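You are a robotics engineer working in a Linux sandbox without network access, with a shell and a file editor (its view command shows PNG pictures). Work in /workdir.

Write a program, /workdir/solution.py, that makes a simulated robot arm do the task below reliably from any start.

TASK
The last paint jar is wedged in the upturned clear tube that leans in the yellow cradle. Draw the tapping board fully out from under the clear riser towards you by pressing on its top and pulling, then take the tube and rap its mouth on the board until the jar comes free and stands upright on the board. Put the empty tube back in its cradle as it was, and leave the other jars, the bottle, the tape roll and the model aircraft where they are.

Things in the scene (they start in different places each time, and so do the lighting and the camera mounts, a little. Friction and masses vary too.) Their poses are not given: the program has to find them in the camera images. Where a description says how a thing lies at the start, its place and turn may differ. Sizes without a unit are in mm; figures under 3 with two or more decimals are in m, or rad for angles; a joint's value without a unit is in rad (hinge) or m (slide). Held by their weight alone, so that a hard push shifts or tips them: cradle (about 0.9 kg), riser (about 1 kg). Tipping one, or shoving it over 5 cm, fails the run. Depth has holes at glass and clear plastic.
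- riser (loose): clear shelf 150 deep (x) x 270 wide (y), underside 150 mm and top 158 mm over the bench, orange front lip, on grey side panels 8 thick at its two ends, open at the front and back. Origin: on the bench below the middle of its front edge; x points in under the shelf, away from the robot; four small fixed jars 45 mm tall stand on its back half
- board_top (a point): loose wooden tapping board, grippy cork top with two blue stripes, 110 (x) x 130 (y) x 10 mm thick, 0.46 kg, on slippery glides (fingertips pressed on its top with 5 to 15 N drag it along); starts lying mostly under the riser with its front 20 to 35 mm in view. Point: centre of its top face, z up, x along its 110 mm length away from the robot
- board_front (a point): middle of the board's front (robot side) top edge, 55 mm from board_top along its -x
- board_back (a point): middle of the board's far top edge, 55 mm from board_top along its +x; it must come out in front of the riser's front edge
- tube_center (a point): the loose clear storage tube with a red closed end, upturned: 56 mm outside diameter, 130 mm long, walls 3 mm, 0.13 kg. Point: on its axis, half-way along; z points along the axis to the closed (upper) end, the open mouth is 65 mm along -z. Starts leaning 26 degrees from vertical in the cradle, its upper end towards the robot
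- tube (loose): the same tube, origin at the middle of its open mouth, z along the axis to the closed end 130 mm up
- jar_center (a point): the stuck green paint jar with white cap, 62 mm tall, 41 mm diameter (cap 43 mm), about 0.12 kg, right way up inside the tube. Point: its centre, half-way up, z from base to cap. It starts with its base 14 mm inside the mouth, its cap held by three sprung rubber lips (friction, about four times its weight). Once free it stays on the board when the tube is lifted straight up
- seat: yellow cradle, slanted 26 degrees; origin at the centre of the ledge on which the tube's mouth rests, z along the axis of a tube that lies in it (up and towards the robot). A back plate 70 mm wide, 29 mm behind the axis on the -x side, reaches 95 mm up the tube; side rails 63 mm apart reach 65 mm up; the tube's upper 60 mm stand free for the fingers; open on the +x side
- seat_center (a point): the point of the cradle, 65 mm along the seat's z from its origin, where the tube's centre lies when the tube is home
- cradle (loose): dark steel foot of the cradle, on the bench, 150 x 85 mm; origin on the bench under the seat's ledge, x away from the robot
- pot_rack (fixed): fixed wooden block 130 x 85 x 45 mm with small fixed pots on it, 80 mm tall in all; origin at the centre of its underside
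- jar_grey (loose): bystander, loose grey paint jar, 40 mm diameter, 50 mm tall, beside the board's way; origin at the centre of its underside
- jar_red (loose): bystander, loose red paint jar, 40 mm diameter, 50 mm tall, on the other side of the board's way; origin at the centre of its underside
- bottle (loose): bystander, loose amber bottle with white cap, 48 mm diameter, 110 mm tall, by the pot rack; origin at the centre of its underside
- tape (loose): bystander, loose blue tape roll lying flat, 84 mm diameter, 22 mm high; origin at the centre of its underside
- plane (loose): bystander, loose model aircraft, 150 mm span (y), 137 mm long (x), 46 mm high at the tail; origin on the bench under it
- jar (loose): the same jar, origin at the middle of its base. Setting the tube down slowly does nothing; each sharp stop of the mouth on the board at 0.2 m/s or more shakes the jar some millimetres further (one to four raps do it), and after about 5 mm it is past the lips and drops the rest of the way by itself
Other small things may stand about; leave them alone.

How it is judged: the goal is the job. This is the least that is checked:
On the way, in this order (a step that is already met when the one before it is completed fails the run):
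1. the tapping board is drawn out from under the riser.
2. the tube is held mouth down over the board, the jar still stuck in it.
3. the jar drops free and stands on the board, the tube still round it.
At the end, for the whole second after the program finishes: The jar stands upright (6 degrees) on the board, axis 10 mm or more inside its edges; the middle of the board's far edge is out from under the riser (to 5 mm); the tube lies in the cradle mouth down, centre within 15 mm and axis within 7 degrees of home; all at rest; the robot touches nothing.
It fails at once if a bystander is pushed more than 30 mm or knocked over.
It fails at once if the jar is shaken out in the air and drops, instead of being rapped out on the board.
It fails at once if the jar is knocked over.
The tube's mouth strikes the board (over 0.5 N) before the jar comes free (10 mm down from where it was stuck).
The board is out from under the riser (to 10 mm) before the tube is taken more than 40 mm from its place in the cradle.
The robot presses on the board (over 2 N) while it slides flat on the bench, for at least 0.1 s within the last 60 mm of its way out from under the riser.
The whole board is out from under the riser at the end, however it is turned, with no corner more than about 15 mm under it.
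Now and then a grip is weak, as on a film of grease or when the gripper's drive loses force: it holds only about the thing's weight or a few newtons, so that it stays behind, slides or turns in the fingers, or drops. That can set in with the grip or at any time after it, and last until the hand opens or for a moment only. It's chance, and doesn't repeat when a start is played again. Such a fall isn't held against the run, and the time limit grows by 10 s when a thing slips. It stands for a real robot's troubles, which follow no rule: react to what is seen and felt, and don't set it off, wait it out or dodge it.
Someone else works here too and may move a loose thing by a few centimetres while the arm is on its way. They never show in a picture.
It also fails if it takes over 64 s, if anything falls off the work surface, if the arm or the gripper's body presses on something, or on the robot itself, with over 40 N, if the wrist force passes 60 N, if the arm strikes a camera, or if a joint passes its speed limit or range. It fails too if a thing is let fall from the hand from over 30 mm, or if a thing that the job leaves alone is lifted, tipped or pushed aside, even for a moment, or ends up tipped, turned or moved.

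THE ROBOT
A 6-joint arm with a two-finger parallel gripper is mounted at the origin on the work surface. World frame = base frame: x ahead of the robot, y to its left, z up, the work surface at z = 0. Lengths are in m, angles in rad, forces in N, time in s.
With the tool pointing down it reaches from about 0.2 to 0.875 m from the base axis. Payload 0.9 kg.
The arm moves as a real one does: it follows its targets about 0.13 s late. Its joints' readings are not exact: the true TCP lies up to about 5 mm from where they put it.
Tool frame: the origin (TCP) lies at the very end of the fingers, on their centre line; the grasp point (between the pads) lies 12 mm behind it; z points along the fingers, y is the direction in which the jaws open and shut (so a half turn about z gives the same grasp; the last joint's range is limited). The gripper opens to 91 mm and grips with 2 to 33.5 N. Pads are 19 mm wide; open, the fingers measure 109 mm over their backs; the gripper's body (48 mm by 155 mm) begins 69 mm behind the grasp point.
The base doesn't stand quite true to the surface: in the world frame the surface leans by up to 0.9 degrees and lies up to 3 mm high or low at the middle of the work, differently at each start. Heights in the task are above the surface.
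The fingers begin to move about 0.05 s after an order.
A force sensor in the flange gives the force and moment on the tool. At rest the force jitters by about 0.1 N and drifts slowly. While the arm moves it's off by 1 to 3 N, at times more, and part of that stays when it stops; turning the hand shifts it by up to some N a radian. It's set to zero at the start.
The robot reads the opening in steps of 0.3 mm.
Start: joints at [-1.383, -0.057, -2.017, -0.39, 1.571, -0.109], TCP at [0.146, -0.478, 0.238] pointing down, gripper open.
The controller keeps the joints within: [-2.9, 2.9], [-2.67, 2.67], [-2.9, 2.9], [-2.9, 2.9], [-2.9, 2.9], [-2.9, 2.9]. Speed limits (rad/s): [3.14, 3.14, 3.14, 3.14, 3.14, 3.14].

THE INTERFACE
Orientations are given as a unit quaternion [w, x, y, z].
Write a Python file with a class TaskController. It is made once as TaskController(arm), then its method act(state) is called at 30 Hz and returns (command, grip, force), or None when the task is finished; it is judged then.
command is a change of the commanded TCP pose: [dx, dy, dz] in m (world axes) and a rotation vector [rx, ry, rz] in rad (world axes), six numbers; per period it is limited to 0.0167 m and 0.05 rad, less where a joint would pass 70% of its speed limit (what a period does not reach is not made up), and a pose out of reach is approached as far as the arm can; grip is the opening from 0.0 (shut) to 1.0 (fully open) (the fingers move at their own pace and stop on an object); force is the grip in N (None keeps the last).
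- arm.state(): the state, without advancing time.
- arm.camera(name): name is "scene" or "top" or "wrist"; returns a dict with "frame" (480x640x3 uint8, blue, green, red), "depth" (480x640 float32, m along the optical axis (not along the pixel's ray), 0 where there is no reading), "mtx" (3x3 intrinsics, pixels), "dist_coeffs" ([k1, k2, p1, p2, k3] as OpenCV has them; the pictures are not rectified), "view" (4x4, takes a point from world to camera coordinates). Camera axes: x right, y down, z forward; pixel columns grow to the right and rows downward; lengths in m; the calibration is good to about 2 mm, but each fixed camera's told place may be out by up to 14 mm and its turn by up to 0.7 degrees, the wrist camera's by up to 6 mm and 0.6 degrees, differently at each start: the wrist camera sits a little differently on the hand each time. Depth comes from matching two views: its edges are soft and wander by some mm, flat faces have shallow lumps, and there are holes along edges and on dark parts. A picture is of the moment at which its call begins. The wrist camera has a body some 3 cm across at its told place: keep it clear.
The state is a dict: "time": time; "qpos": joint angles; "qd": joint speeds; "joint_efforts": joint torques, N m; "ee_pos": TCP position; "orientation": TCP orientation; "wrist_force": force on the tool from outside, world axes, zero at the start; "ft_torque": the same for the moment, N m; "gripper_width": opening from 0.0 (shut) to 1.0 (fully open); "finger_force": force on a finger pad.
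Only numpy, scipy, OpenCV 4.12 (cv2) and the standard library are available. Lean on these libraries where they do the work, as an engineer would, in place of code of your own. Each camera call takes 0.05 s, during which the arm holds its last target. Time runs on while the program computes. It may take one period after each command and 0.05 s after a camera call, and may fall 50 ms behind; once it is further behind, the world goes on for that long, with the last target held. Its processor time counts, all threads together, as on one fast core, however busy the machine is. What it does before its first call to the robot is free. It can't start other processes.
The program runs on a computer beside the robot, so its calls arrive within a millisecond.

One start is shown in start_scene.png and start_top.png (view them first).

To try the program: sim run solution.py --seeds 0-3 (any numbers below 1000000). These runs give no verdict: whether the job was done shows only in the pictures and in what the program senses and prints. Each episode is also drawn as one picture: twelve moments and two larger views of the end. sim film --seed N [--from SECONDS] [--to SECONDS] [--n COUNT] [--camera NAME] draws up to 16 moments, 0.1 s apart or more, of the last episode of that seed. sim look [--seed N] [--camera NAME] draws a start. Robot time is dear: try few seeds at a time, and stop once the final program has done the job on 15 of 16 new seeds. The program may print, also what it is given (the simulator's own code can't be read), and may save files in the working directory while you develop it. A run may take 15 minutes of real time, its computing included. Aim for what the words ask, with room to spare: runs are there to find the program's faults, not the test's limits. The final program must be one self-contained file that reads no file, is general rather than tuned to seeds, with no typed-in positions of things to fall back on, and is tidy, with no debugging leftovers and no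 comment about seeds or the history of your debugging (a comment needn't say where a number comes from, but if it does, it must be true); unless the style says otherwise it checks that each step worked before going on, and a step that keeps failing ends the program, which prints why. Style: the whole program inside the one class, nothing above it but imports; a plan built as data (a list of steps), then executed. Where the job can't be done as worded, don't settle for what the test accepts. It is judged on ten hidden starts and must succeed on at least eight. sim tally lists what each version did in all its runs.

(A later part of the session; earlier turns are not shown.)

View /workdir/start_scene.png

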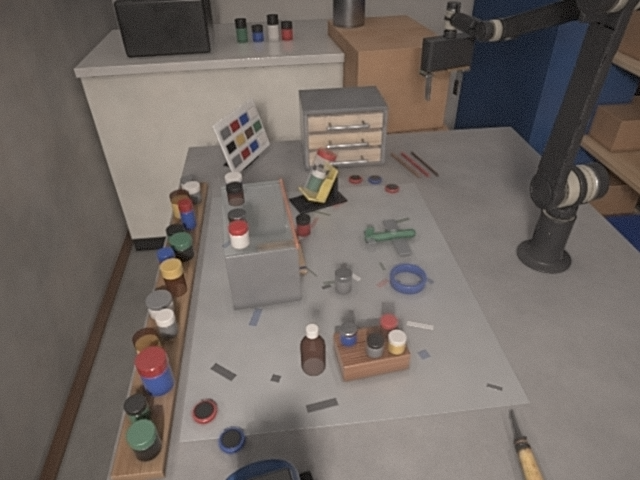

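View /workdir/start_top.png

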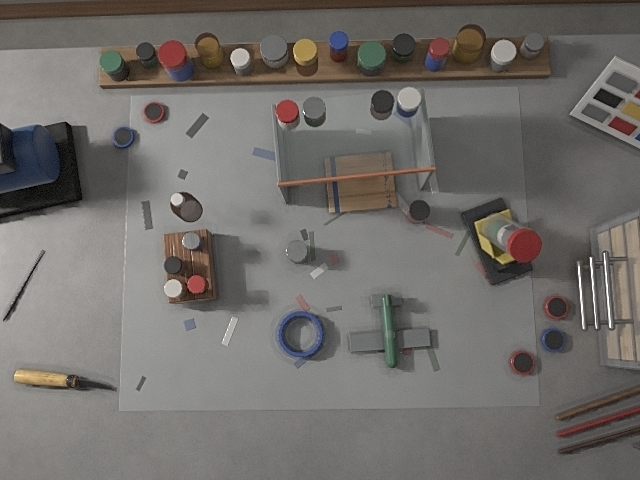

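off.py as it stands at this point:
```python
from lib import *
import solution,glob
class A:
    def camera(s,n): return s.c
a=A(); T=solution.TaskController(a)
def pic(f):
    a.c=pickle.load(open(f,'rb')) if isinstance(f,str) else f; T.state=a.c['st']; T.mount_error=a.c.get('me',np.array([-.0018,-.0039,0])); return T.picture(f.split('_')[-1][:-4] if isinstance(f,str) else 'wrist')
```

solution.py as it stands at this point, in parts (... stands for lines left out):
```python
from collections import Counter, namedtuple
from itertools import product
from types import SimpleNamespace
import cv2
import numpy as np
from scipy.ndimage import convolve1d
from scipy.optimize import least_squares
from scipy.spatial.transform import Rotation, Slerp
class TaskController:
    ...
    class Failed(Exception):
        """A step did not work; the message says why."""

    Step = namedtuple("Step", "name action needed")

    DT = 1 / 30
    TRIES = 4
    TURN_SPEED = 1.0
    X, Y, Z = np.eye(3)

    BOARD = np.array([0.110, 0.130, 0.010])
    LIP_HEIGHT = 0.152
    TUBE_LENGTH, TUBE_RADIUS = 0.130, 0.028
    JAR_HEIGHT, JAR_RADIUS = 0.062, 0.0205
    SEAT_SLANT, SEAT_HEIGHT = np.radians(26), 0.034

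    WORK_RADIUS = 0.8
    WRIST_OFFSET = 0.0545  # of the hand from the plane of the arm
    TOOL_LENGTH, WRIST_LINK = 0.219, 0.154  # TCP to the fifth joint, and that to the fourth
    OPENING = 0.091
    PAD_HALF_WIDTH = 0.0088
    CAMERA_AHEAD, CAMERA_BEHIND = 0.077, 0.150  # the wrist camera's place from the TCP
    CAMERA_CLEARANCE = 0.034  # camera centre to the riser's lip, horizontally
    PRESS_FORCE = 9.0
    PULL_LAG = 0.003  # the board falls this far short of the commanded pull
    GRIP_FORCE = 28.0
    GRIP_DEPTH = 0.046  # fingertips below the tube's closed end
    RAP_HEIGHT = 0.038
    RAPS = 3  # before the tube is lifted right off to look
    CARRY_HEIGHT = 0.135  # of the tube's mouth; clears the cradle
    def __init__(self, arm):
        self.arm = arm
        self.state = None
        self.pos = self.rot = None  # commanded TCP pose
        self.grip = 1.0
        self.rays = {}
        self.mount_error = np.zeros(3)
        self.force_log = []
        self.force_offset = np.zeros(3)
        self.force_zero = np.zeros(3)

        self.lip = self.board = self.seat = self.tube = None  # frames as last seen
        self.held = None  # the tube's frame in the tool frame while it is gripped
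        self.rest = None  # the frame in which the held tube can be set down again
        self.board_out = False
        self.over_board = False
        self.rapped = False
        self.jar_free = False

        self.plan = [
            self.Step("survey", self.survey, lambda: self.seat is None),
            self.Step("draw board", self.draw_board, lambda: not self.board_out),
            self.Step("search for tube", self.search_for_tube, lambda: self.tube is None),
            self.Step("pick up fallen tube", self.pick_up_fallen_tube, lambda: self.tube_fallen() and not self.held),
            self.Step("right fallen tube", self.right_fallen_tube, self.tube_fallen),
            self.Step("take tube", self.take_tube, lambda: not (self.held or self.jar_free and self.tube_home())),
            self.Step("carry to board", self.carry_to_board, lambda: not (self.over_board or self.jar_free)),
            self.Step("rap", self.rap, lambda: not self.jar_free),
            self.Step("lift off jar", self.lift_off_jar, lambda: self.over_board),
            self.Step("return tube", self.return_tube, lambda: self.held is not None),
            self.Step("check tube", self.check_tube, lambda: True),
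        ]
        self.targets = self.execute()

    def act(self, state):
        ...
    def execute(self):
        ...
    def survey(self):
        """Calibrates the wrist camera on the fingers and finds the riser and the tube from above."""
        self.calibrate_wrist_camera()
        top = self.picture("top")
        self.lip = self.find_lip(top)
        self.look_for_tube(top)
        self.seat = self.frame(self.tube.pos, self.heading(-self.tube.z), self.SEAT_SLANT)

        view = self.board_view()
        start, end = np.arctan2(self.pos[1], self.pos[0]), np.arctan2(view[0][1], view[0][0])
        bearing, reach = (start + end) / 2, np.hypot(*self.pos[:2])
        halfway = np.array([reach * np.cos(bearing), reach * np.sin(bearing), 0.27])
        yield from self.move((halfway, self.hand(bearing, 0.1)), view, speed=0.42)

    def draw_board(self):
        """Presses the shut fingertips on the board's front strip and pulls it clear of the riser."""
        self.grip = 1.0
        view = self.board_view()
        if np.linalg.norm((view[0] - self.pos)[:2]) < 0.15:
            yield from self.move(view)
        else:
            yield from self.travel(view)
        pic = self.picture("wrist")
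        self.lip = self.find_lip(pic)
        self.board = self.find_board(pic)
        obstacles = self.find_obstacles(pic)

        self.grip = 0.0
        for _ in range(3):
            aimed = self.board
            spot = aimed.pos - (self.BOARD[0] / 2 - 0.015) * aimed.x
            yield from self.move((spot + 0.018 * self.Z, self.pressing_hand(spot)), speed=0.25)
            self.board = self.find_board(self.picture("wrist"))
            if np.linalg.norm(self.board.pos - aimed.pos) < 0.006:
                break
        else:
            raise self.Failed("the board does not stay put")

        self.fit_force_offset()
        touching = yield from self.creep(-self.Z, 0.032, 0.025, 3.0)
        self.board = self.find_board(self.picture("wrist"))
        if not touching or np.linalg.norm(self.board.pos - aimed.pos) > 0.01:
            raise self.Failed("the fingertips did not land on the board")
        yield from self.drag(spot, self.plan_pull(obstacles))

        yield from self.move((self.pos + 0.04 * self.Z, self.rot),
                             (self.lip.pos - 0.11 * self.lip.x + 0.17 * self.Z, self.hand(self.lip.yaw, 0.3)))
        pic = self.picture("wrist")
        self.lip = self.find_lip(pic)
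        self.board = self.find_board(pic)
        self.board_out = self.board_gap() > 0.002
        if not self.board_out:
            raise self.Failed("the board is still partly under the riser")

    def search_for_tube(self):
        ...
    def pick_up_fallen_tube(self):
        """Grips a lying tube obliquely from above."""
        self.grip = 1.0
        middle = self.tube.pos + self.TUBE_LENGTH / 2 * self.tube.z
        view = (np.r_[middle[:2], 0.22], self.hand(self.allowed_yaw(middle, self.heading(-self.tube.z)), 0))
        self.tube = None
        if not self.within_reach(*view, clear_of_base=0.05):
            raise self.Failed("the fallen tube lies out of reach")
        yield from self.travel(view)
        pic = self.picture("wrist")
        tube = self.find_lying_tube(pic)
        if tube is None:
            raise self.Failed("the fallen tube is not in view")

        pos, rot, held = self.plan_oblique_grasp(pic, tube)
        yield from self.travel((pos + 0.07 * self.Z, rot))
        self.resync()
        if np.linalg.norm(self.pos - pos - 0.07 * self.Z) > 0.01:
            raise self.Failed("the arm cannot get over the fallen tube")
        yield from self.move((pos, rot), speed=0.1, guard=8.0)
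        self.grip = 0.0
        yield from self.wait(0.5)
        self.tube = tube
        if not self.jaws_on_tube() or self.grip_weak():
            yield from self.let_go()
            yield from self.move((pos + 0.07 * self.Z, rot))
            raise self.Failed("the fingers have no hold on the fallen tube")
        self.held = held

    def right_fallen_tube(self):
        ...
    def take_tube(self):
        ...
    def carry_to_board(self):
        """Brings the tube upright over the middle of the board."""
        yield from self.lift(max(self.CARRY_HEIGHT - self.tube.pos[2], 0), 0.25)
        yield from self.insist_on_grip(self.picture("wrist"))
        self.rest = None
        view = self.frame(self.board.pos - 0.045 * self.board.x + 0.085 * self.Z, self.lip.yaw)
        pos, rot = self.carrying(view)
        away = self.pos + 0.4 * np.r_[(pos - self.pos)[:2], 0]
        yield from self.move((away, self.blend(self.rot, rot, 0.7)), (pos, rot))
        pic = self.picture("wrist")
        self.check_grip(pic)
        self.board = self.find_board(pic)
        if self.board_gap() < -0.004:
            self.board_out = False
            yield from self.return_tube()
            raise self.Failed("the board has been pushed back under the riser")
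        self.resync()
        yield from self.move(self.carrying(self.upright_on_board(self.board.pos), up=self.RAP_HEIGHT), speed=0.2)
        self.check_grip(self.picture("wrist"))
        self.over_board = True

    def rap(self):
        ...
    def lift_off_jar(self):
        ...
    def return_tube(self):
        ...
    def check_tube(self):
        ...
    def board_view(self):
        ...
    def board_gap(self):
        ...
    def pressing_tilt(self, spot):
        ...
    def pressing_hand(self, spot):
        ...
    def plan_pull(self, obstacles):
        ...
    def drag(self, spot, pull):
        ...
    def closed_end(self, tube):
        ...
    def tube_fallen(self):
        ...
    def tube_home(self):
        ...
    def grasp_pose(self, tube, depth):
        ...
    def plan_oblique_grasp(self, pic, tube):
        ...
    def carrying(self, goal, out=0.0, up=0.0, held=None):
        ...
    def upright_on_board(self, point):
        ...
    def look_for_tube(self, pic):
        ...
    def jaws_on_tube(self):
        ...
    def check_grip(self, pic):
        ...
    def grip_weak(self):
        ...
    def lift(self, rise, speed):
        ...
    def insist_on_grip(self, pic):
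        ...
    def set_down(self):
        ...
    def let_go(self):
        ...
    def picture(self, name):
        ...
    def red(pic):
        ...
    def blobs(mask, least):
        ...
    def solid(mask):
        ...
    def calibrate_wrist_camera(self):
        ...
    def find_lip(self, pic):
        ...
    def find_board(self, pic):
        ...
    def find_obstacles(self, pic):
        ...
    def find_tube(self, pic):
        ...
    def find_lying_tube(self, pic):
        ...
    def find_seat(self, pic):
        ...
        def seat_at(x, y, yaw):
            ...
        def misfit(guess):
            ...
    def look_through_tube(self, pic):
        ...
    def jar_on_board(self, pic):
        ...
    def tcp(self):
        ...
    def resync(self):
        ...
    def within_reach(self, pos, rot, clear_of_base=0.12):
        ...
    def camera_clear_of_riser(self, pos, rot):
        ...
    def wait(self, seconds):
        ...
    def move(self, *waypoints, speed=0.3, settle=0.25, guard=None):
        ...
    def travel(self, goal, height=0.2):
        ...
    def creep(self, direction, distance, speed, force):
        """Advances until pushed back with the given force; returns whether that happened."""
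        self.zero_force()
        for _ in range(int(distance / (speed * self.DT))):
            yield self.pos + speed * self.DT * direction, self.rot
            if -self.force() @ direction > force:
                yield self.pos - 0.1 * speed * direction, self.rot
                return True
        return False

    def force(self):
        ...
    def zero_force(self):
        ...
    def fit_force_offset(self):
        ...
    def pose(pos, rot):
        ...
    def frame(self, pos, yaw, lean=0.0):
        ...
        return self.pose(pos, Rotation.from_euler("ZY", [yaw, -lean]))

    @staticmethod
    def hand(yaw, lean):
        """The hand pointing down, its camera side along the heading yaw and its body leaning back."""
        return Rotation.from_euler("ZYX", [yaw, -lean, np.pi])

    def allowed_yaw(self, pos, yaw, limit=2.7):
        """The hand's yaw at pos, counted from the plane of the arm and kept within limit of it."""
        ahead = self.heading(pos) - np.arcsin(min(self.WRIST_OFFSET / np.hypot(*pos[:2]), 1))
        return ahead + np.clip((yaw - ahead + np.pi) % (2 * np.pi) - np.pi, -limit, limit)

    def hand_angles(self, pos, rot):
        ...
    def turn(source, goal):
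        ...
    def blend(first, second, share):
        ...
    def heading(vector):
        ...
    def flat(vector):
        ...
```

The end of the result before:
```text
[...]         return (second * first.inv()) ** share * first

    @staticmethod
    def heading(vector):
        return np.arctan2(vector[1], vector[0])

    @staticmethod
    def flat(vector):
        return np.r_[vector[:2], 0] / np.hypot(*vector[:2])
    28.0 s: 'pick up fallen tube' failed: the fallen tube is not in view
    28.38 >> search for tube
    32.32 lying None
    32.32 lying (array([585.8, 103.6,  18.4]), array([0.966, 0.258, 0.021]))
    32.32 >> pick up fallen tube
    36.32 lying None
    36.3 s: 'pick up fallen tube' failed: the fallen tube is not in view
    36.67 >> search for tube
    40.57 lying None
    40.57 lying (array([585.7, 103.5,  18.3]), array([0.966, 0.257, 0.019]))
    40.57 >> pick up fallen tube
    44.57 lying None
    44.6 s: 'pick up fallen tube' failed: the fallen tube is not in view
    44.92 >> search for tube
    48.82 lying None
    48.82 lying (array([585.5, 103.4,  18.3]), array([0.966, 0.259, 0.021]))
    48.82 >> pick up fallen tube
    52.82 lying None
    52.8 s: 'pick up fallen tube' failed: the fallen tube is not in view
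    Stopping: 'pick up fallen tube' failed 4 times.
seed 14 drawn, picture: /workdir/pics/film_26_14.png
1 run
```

```bash
cd /workdir; python3 -c "
from off import *
c=pickle.load(open(f'd/71627/32.32_scene.pkl','rb')); cv2.imwrite('m.png',np.hstack([c['frame'],hmap(c)]))"; sed -n 322,565p solution.py
```

View /workdir/m.png

```text
            if attempt and np.linalg.norm(self.seat.pos - aimed.pos) < 0.005:
                break
            yield from self.move(self.carrying(self.seat, out=0.008, up=0.11), speed=0.2)
        else:
            raise self.Failed("the cradle does not stay put")

        self.resync()
        yield from self.move(self.carrying(self.seat, out=0.005, up=0.07),
                             self.carrying(self.seat, up=0.001), speed=0.12, guard=8.0)
        self.tube = self.seat
        yield from self.let_go()

    def check_tube(self):
        """Withdraws the hand and checks that the tube lies at home."""
        self.grip = 1.0
        yield from self.travel(self.grasp_pose(self.tube, -0.06))
        self.look_for_tube(self.picture("wrist"))
        if not self.tube_home():
            raise self.Failed("the tube does not lie properly in the cradle")

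    # ------------------------------------------------------------------ the board

    def board_view(self):
        return self.lip.pos - 0.12 * self.lip.x + 0.18 * self.Z, self.hand(self.lip.yaw, 0.5)

    def board_gap(self):
        """How far the board's hindmost corner lies in front of the riser."""
        corners = self.board.pos + self.board.rot.apply(self.BOARD / 2 * [[1, 1, 0], [1, -1, 0]])
        return np.min((self.lip.pos - corners) @ self.lip.x)

    def pressing_tilt(self, spot):
        """The lean of the hand that keeps the wrist camera off the riser with the fingertips at spot."""
        excess = (spot - self.lip.pos) @ self.lip.x + self.CAMERA_CLEARANCE
        sine = np.clip(excess / np.hypot(self.CAMERA_AHEAD, self.CAMERA_BEHIND), -1, 1)
        return max(np.arctan2(self.CAMERA_AHEAD, self.CAMERA_BEHIND) + np.arcsin(sine), 0.15)

    def pressing_hand(self, spot):
        return self.hand(self.lip.yaw, self.pressing_tilt(spot))

    def plan_pull(self, obstacles):
        """The displacement that gets the board out while keeping it away from the things around."""
        local = self.board.rot.inv().apply(obstacles - self.board.pos)[:, :2]
        options = []
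        for spare in (0.016, 0.012, 0.008):
            for swerve in np.radians(np.arange(-20, 21, 5)):
                way = -np.array([np.cos(swerve), np.sin(swerve), 0])
                length = max(spare - self.board_gap(), 0.005) / -(self.board.rot.apply(way) @ self.lip.x)
                stations = np.linspace(0.3, 1, 4)[:, None, None] * length * way[:2]
                outside = np.maximum(np.abs(local - stations) - self.BOARD[:2] / 2, 0)
                room = np.linalg.norm(outside, axis=-1).min(initial=0.015)
                options.append((room + 0.5 * spare - 0.01 * abs(swerve), room, length * way))
        _, room, pull = max(options, key=lambda option: option[0])
        if room < 0.002:
            raise self.Failed("something stands in the board's way")
        return self.board.rot.apply(pull) * (1 + self.PULL_LAG / np.linalg.norm(pull))

    def drag(self, spot, pull):
        """Pulls at a regulated downward force, bringing the hand upright as it leaves the riser."""
        start, sink = self.pos, 0.0
        steps = int(np.linalg.norm(pull) / (0.07 * self.DT)) + 1
        for share in np.r_[np.zeros(6), np.linspace(0, 1, steps + 1), np.ones(6)]:
            sink += 4e-5 * np.clip(self.PRESS_FORCE - self.force()[2], -8, 8)
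            here = spot + share * pull
            roll = self.PAD_HALF_WIDTH * (np.sin(self.pressing_tilt(spot)) - np.sin(self.pressing_tilt(here)))
            yield start + share * pull - (sink + roll) * self.Z, self.pressing_hand(here)

    # ------------------------------------------------------------------ the tube

    def closed_end(self, tube):
        return tube.pos + self.TUBE_LENGTH * tube.z

    def tube_fallen(self):
        return self.tube.z[2] < 0.5

    def tube_home(self):
        off = np.linalg.norm(self.closed_end(self.tube) - self.closed_end(self.seat))
        return off < 0.010 and self.tube.z @ self.seat.z > np.cos(np.radians(5))

    def grasp_pose(self, tube, depth):
        """The hand along the tube's axis, fingertips depth below its closed end."""
        leans_back = tube.z[0] < -0.25
        yaw = self.heading(-tube.z) if leans_back else self.lip.yaw
        return self.closed_end(tube) - depth * tube.z, self.turn(self.Z, tube.z) * self.hand(yaw, 0)

    def plan_oblique_grasp(self, pic, tube):
        """A grasp on a lying tube, fingers slanting towards its mouth, and the tube's frame in the hand."""
        things = pic.points[::3, ::3][self.solid(pic.valid & (pic.height > 0.008) & (pic.height < 0.2))[::3, ::3]]
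        things = things[np.linalg.norm(np.cross(things - tube.pos, tube.z), axis=1) > self.TUBE_RADIUS + 0.006]
        swept = np.vstack([things - rise * self.Z for rise in (0, 0.03, 0.06)])
        yaw = self.allowed_yaw(self.closed_end(tube), self.heading(-tube.z))
        for lean, along in product((0.6, 0.45, 0.3, 0.15), (0.097, 0.108, 0.087)):
            rot = self.hand(yaw, lean)
            pos = tube.pos + along * tube.z + 0.012 * rot.apply(self.Z)
            slant = lean + np.arcsin(tube.z[2])
            axis = -np.array([np.cos(slant), 0, np.sin(slant)])
            held = self.pose(-0.012 * self.Z - along * axis, self.turn(self.Z, axis))
            x, y, z = rot.inv().apply(swept - pos).T
            fingers = (np.abs(x) < 0.014) & (np.abs(y) < self.OPENING / 2 + 0.011) & (z < 0.003)
            body = (np.abs(x) < 0.028) & (np.abs(y) < 0.082) & (z < -0.075)
            if (np.sum(fingers | body) < 5 and self.within_reach(pos, rot)
                    and self.camera_clear_of_riser(*self.carrying(self.seat, held=held))):
                return pos, rot, held
        raise self.Failed("there is no room for the arm at the fallen tube")

    def carrying(self, goal, out=0.0, up=0.0, held=None):
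        """The TCP pose that puts the held tube at the frame goal, shifted along that frame's x and z."""
        held = held or self.held
        rot = goal.rot * self.hand(0, 0)
        rot = self.turn(rot.apply(held.z), goal.z) * rot
        return goal.pos + out * goal.x + up * goal.z - rot.apply(held.pos), rot

    def upright_on_board(self, point):
        """The frame of a tube that stands on the board below point."""
        foot = point - ((point - self.board.pos) @ self.board.z) * self.board.z
        return self.pose(foot, self.turn(self.Z, self.board.z) * Rotation.from_euler("z", self.lip.yaw))

    def look_for_tube(self, pic):
        self.tube = self.find_tube(pic)
        if self.tube is None:
            raise self.Failed("the tube's red end is not in view")

    def jaws_on_tube(self):
        return abs(self.state["gripper_width"] * self.OPENING - 2 * self.TUBE_RADIUS) < 0.008

    def check_grip(self, pic):
        """Measures the tube's pose in the hand; fails, with the hand opening, if it is not there."""
        self.tube = self.find_tube(pic)
        if self.tube is None or not self.jaws_on_tube():
            self.grip, self.held = 1.0, None
            raise self.Failed("the tube is not in the hand")
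        pos, rot = self.tcp()
        self.held = self.pose(rot.inv().apply(self.tube.pos - pos), rot.inv() * self.tube.rot)

    def grip_weak(self):
        return self.state["finger_force"] < self.GRIP_FORCE / 2

    def lift(self, rise, speed):
        """Raises the tube straight up, stopping short if the grip is felt to go weak."""
        for target in self.move((self.pos + rise * self.Z, self.rot), speed=speed, settle=0.15):
            if self.grip_weak():
                yield from self.wait(0.25)
                return
            yield target

    def insist_on_grip(self, pic):
        """Sets the tube down to be gripped anew if the grip is weak or the tube has shifted in it."""
        self.check_grip(pic)
        shifted = abs(self.closed_end(self.held)[2] + self.GRIP_DEPTH) > 0.008
        turned = -self.held.z[2] < np.cos(np.radians(6))
        if self.rest and (shifted or turned or self.grip_weak()):
            yield from self.set_down()
            raise self.Failed("the grip is weak or the tube has slipped in it")

    def set_down(self):
        """Lowers the tube to where it last rested, no further than it is seen to be above that, and lets go."""
        if self.tube.pos[2] - self.rest.pos[2] > 0.003:
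            self.resync()
            turn = self.turn(self.tube.z, self.rest.z)
            landing = self.rest.pos + turn.apply(self.pos - self.tube.pos)
            yield from self.move((landing, turn * self.rot), speed=0.12)
        self.tube = self.rest
        yield from self.let_go()

    def let_go(self):
        self.grip, self.held = 1.0, None
        yield from self.wait(0.45)

    # ------------------------------------------------------------------ vision

    def picture(self, name):
        """A picture as HSV colours, world points and their heights over the bench plane fitted to it."""
        shot = self.arm.camera(name)
        if name not in self.rays:
            grid = np.mgrid[:640, :480].T.astype(np.float32).reshape(-1, 1, 2)
            flat = cv2.undistortPoints(grid, shot["mtx"], np.asarray(shot["dist_coeffs"], float))
            self.rays[name] = np.dstack([flat.reshape(480, 640, 2), np.ones((480, 640), np.float32)])
        camera = np.linalg.inv(shot["view"])
        if name == "wrist":
            camera[:3, 3] -= self.tcp()[1].apply(self.mount_error)
        points = cv2.transform(self.rays[name] * shot["depth"][..., None], camera[:3])
        valid = shot["depth"] > 0
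        hue, sat, _ = cv2.split(cv2.cvtColor(shot["frame"], cv2.COLOR_BGR2HSV))

        bench = points[::8, ::8][(valid & (sat < 60) & (np.abs(points[..., 2]) < 0.04))[::8, ::8]].astype(float)
        if len(bench) < 100:
            raise self.Failed("the bench is not in view")
        design = np.c_[bench[:, :2], np.ones(len(bench))]
        plane = np.array([0, 0, np.median(bench[:, 2])])
        for band in (0.008, 0.005, 0.003, 0.002):
            near = np.abs(bench[:, 2] - design @ plane) < band
            plane = np.linalg.lstsq(design[near], bench[near, 2], rcond=None)[0]
        normal = np.array([-plane[0], -plane[1], 1])
        return SimpleNamespace(bgr=shot["frame"], hue=hue, sat=sat, points=points, valid=valid, camera=camera,
                               rays=self.rays[name], normal=normal, level=plane[2],
                               height=points @ np.float32(normal) - np.float32(plane[2]))

    @staticmethod
    def red(pic):
        return ((pic.hue < 6) | (pic.hue > 168)) & (pic.sat > 100)

    @staticmethod
    def blobs(mask, least):
        """The connected parts of mask with at least so many pixels, largest first."""
        _, labels, stats, _ = cv2.connectedComponentsWithStats(mask.astype(np.uint8))
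        areas = stats[1:, cv2.CC_STAT_AREA]
        return (labels == i + 1 for i in np.argsort(-areas) if areas[i] >= least)

    @staticmethod
    def solid(mask):
        """The mask without pinholes and without the thin fringes that depth has along edges."""
        closed = cv2.morphologyEx(mask.astype(np.uint8), cv2.MORPH_CLOSE, np.ones((3, 3)))
        return mask & (cv2.morphologyEx(closed, cv2.MORPH_OPEN, np.ones((5, 5))) > 0)

    def calibrate_wrist_camera(self):
        """The open pads are at a known place on the hand, which shows how the camera is shifted on it."""
        pic = self.picture("wrist")
        pos, rot = self.tcp()
        seen = rot.inv().apply(pic.points[pic.valid & (pic.height > pos[2] - 0.03)] - pos)
        pads = seen[(np.abs(seen[:, 2] + 0.026) < 0.012) & (np.abs(seen[:, 0]) < 0.02) & (np.abs(seen[:, 1]) < 0.07)]
        sides = [pads[pads[:, 1] > 0], pads[pads[:, 1] < 0]]
        if min(map(len, sides)) < 100:
            raise self.Failed("the fingers are not in view")
        ahead = np.percentile(pads[:, 0], 85)
        middle = np.mean([np.median(side[side[:, 0] < ahead - 0.003, 1]) for side in sides])
        self.mount_error += [ahead - self.PAD_HALF_WIDTH, middle, 0]

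    def find_lip(self, pic):
        """The riser's frame: on the bench under the middle of what is seen of its lip, x inwards."""
        orange = pic.valid & (pic.hue > 4) & (pic.hue < 19) & (pic.sat > 75)
        points = pic.points[orange & (np.abs(pic.height - self.LIP_HEIGHT) < 0.025)]
        if len(points) < 60:
            raise self.Failed("the riser's lip is not in view")
        near = points[np.linalg.norm(points - np.median(points, axis=0), axis=1) < 0.17]
        dx, dy, x, y = cv2.fitLine(near[:, :2], cv2.DIST_HUBER, 0.005, 0.001, 0.001).ravel()
        lip = self.frame([x, y, 0], self.heading(np.sign(dy) * np.array([dy, -dx])))
        local = lip.rot.inv().apply(near - lip.pos)
        local = local[np.abs(local[:, 0]) < 0.012]
        lip.pos += np.percentile(local[:, 0], 15) * lip.x + np.percentile(local[:, 1], [2, 98]).mean() * lip.y
        return lip

    def find_board(self, pic):
        """The frame of the board's top, from its front edge and its two sides."""
        cork = (pic.hue > 6) & (pic.hue < 26) & (pic.sat > 45)
        for blob in self.blobs(self.solid(pic.valid & (np.abs(pic.height - self.BOARD[2]) < 0.004)), 2000):
```

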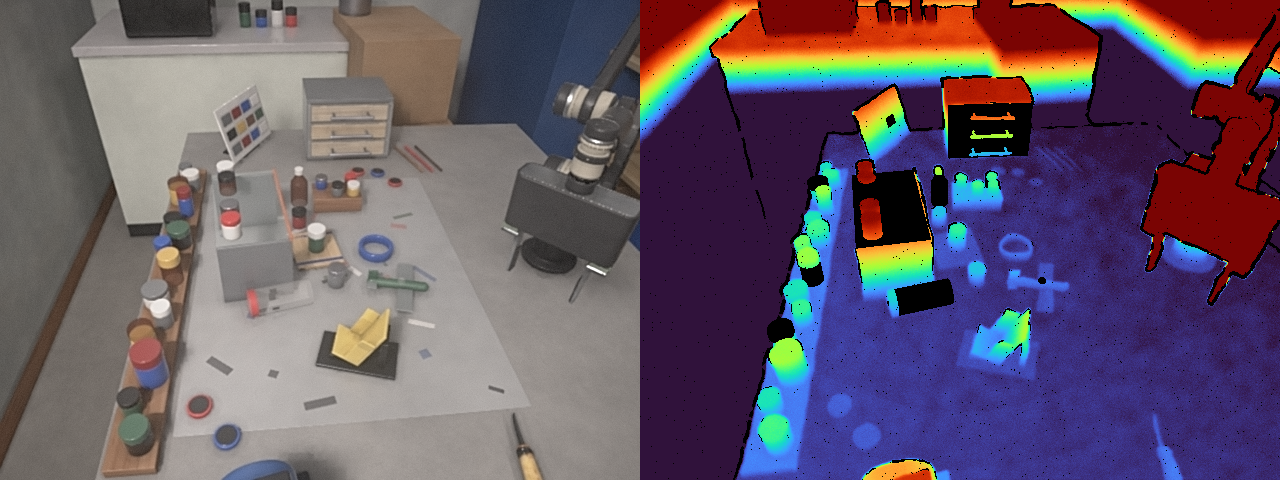

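```bash
cd /workdir; cat > edit8.py <<'E'
exec(open('ed.py').read())
rep('''        self.board = self.find_board(pic)
        if self.board_gap() < -0.004:
''','''        self.board = self.find_board(pic)
        self.jar_free = self.jar_on_board(pic)
        if self.jar_free:
            return
        if self.board_gap() < -0.004:
''')
rep('"""Brings the tube upright over the middle of the board."""','"""Brings the tube upright over the middle of the board, unless the jar already stands there."""')
rep("    X, Y, Z = np.eye(3)\n","    Z = np.array([0.0, 0.0, 1.0])\n")
rep("np.r_[middle[:2], 0.22]","np.r_[middle[:2], 0.24]")
rep("start, end = np.arctan2(self.pos[1], self.pos[0]), np.arctan2(view[0][1], view[0][0])\n        bearing, reach = (start + end) / 2, np.hypot(*self.pos[:2])","bearing, reach = (self.heading(self.pos) + self.heading(view[0])) / 2, np.hypot(*self.pos[:2])")
rep("yield self.pos - 0.1 * speed * direction, self.rot\n","yield self.pos - self.LAG * speed * direction, self.rot\n")
rep("    TRIES = 4\n","    LAG = 0.1  # s; roughly how far the arm trails its target\n    TRIES = 4\n")
rep("    TURN_SPEED = 1.0\n","    TURN_SPEED = 1.0  # rad/s\n")
rep('''        if np.linalg.norm((view[0] - self.pos)[:2]) < 0.15:
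''','''        if np.linalg.norm((view[0] - self.pos)[:2]) < 0.15:  # rising first could catch the lip
''')
rep('''            self.Step("take tube", self.take_tube, lambda: not (self.held or self.jar_free and self.tube_home())),''','''            self.Step("take tube", self.take_tube, lambda: not (self.held or (self.jar_free and self.tube_home()))),''')
rep("    def lift(self, rise, speed):","    def lift(self, rise, speed):")
rep("    def allowed_yaw(self, pos, yaw, limit=2.7):","    def allowed_yaw(self, pos, yaw, limit=2.65):")
save()
E
python3 edit8.py; awk 'length>120' solution.py; md5sum solution.py; rm -rf d/[0-9]*; sim run solution.py --seeds 100-103
```

```text
94be455799ba8c40b0ab40c5fb8a7568  solution.py
seed 100: ran (29.62 s)
  peaks (forces smoothed over 0.04 s; joint_speed as a share of its limit): {'wrist_N': 10.24, 'joint_speed': 0.44}
  printed:
    28.3 s: done; the jar stands on the board and the tube is home.
seed 101: ran (28.75 s)
  peaks (forces smoothed over 0.04 s; joint_speed as a share of its limit): {'wrist_N': 10.02, 'joint_speed': 0.42}
  printed:
    27.4 s: done; the jar stands on the board and the tube is home.
seed 102: ran (28.65 s)
  peaks (forces smoothed over 0.04 s; joint_speed as a share of its limit): {'wrist_N': 10.74, 'joint_speed': 0.5}
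  printed:
    27.3 s: done; the jar stands on the board and the tube is home.
seed 103: ran (27.82 s)
  peaks (forces smoothed over 0.04 s; joint_speed as a share of its limit): {'wrist_N': 14.19, 'joint_speed': 0.5}
  printed:
    26.5 s: done; the jar stands on the board and the tube is home.
seed 100 drawn, picture: /workdir/pics/film_30_100.png
seed 101 drawn, picture: /workdir/pics/film_30_101.png
seed 102 drawn, picture: /workdir/pics/film_30_102.png
seed 103 drawn, picture: /workdir/pics/film_30_103.png
4 run
```

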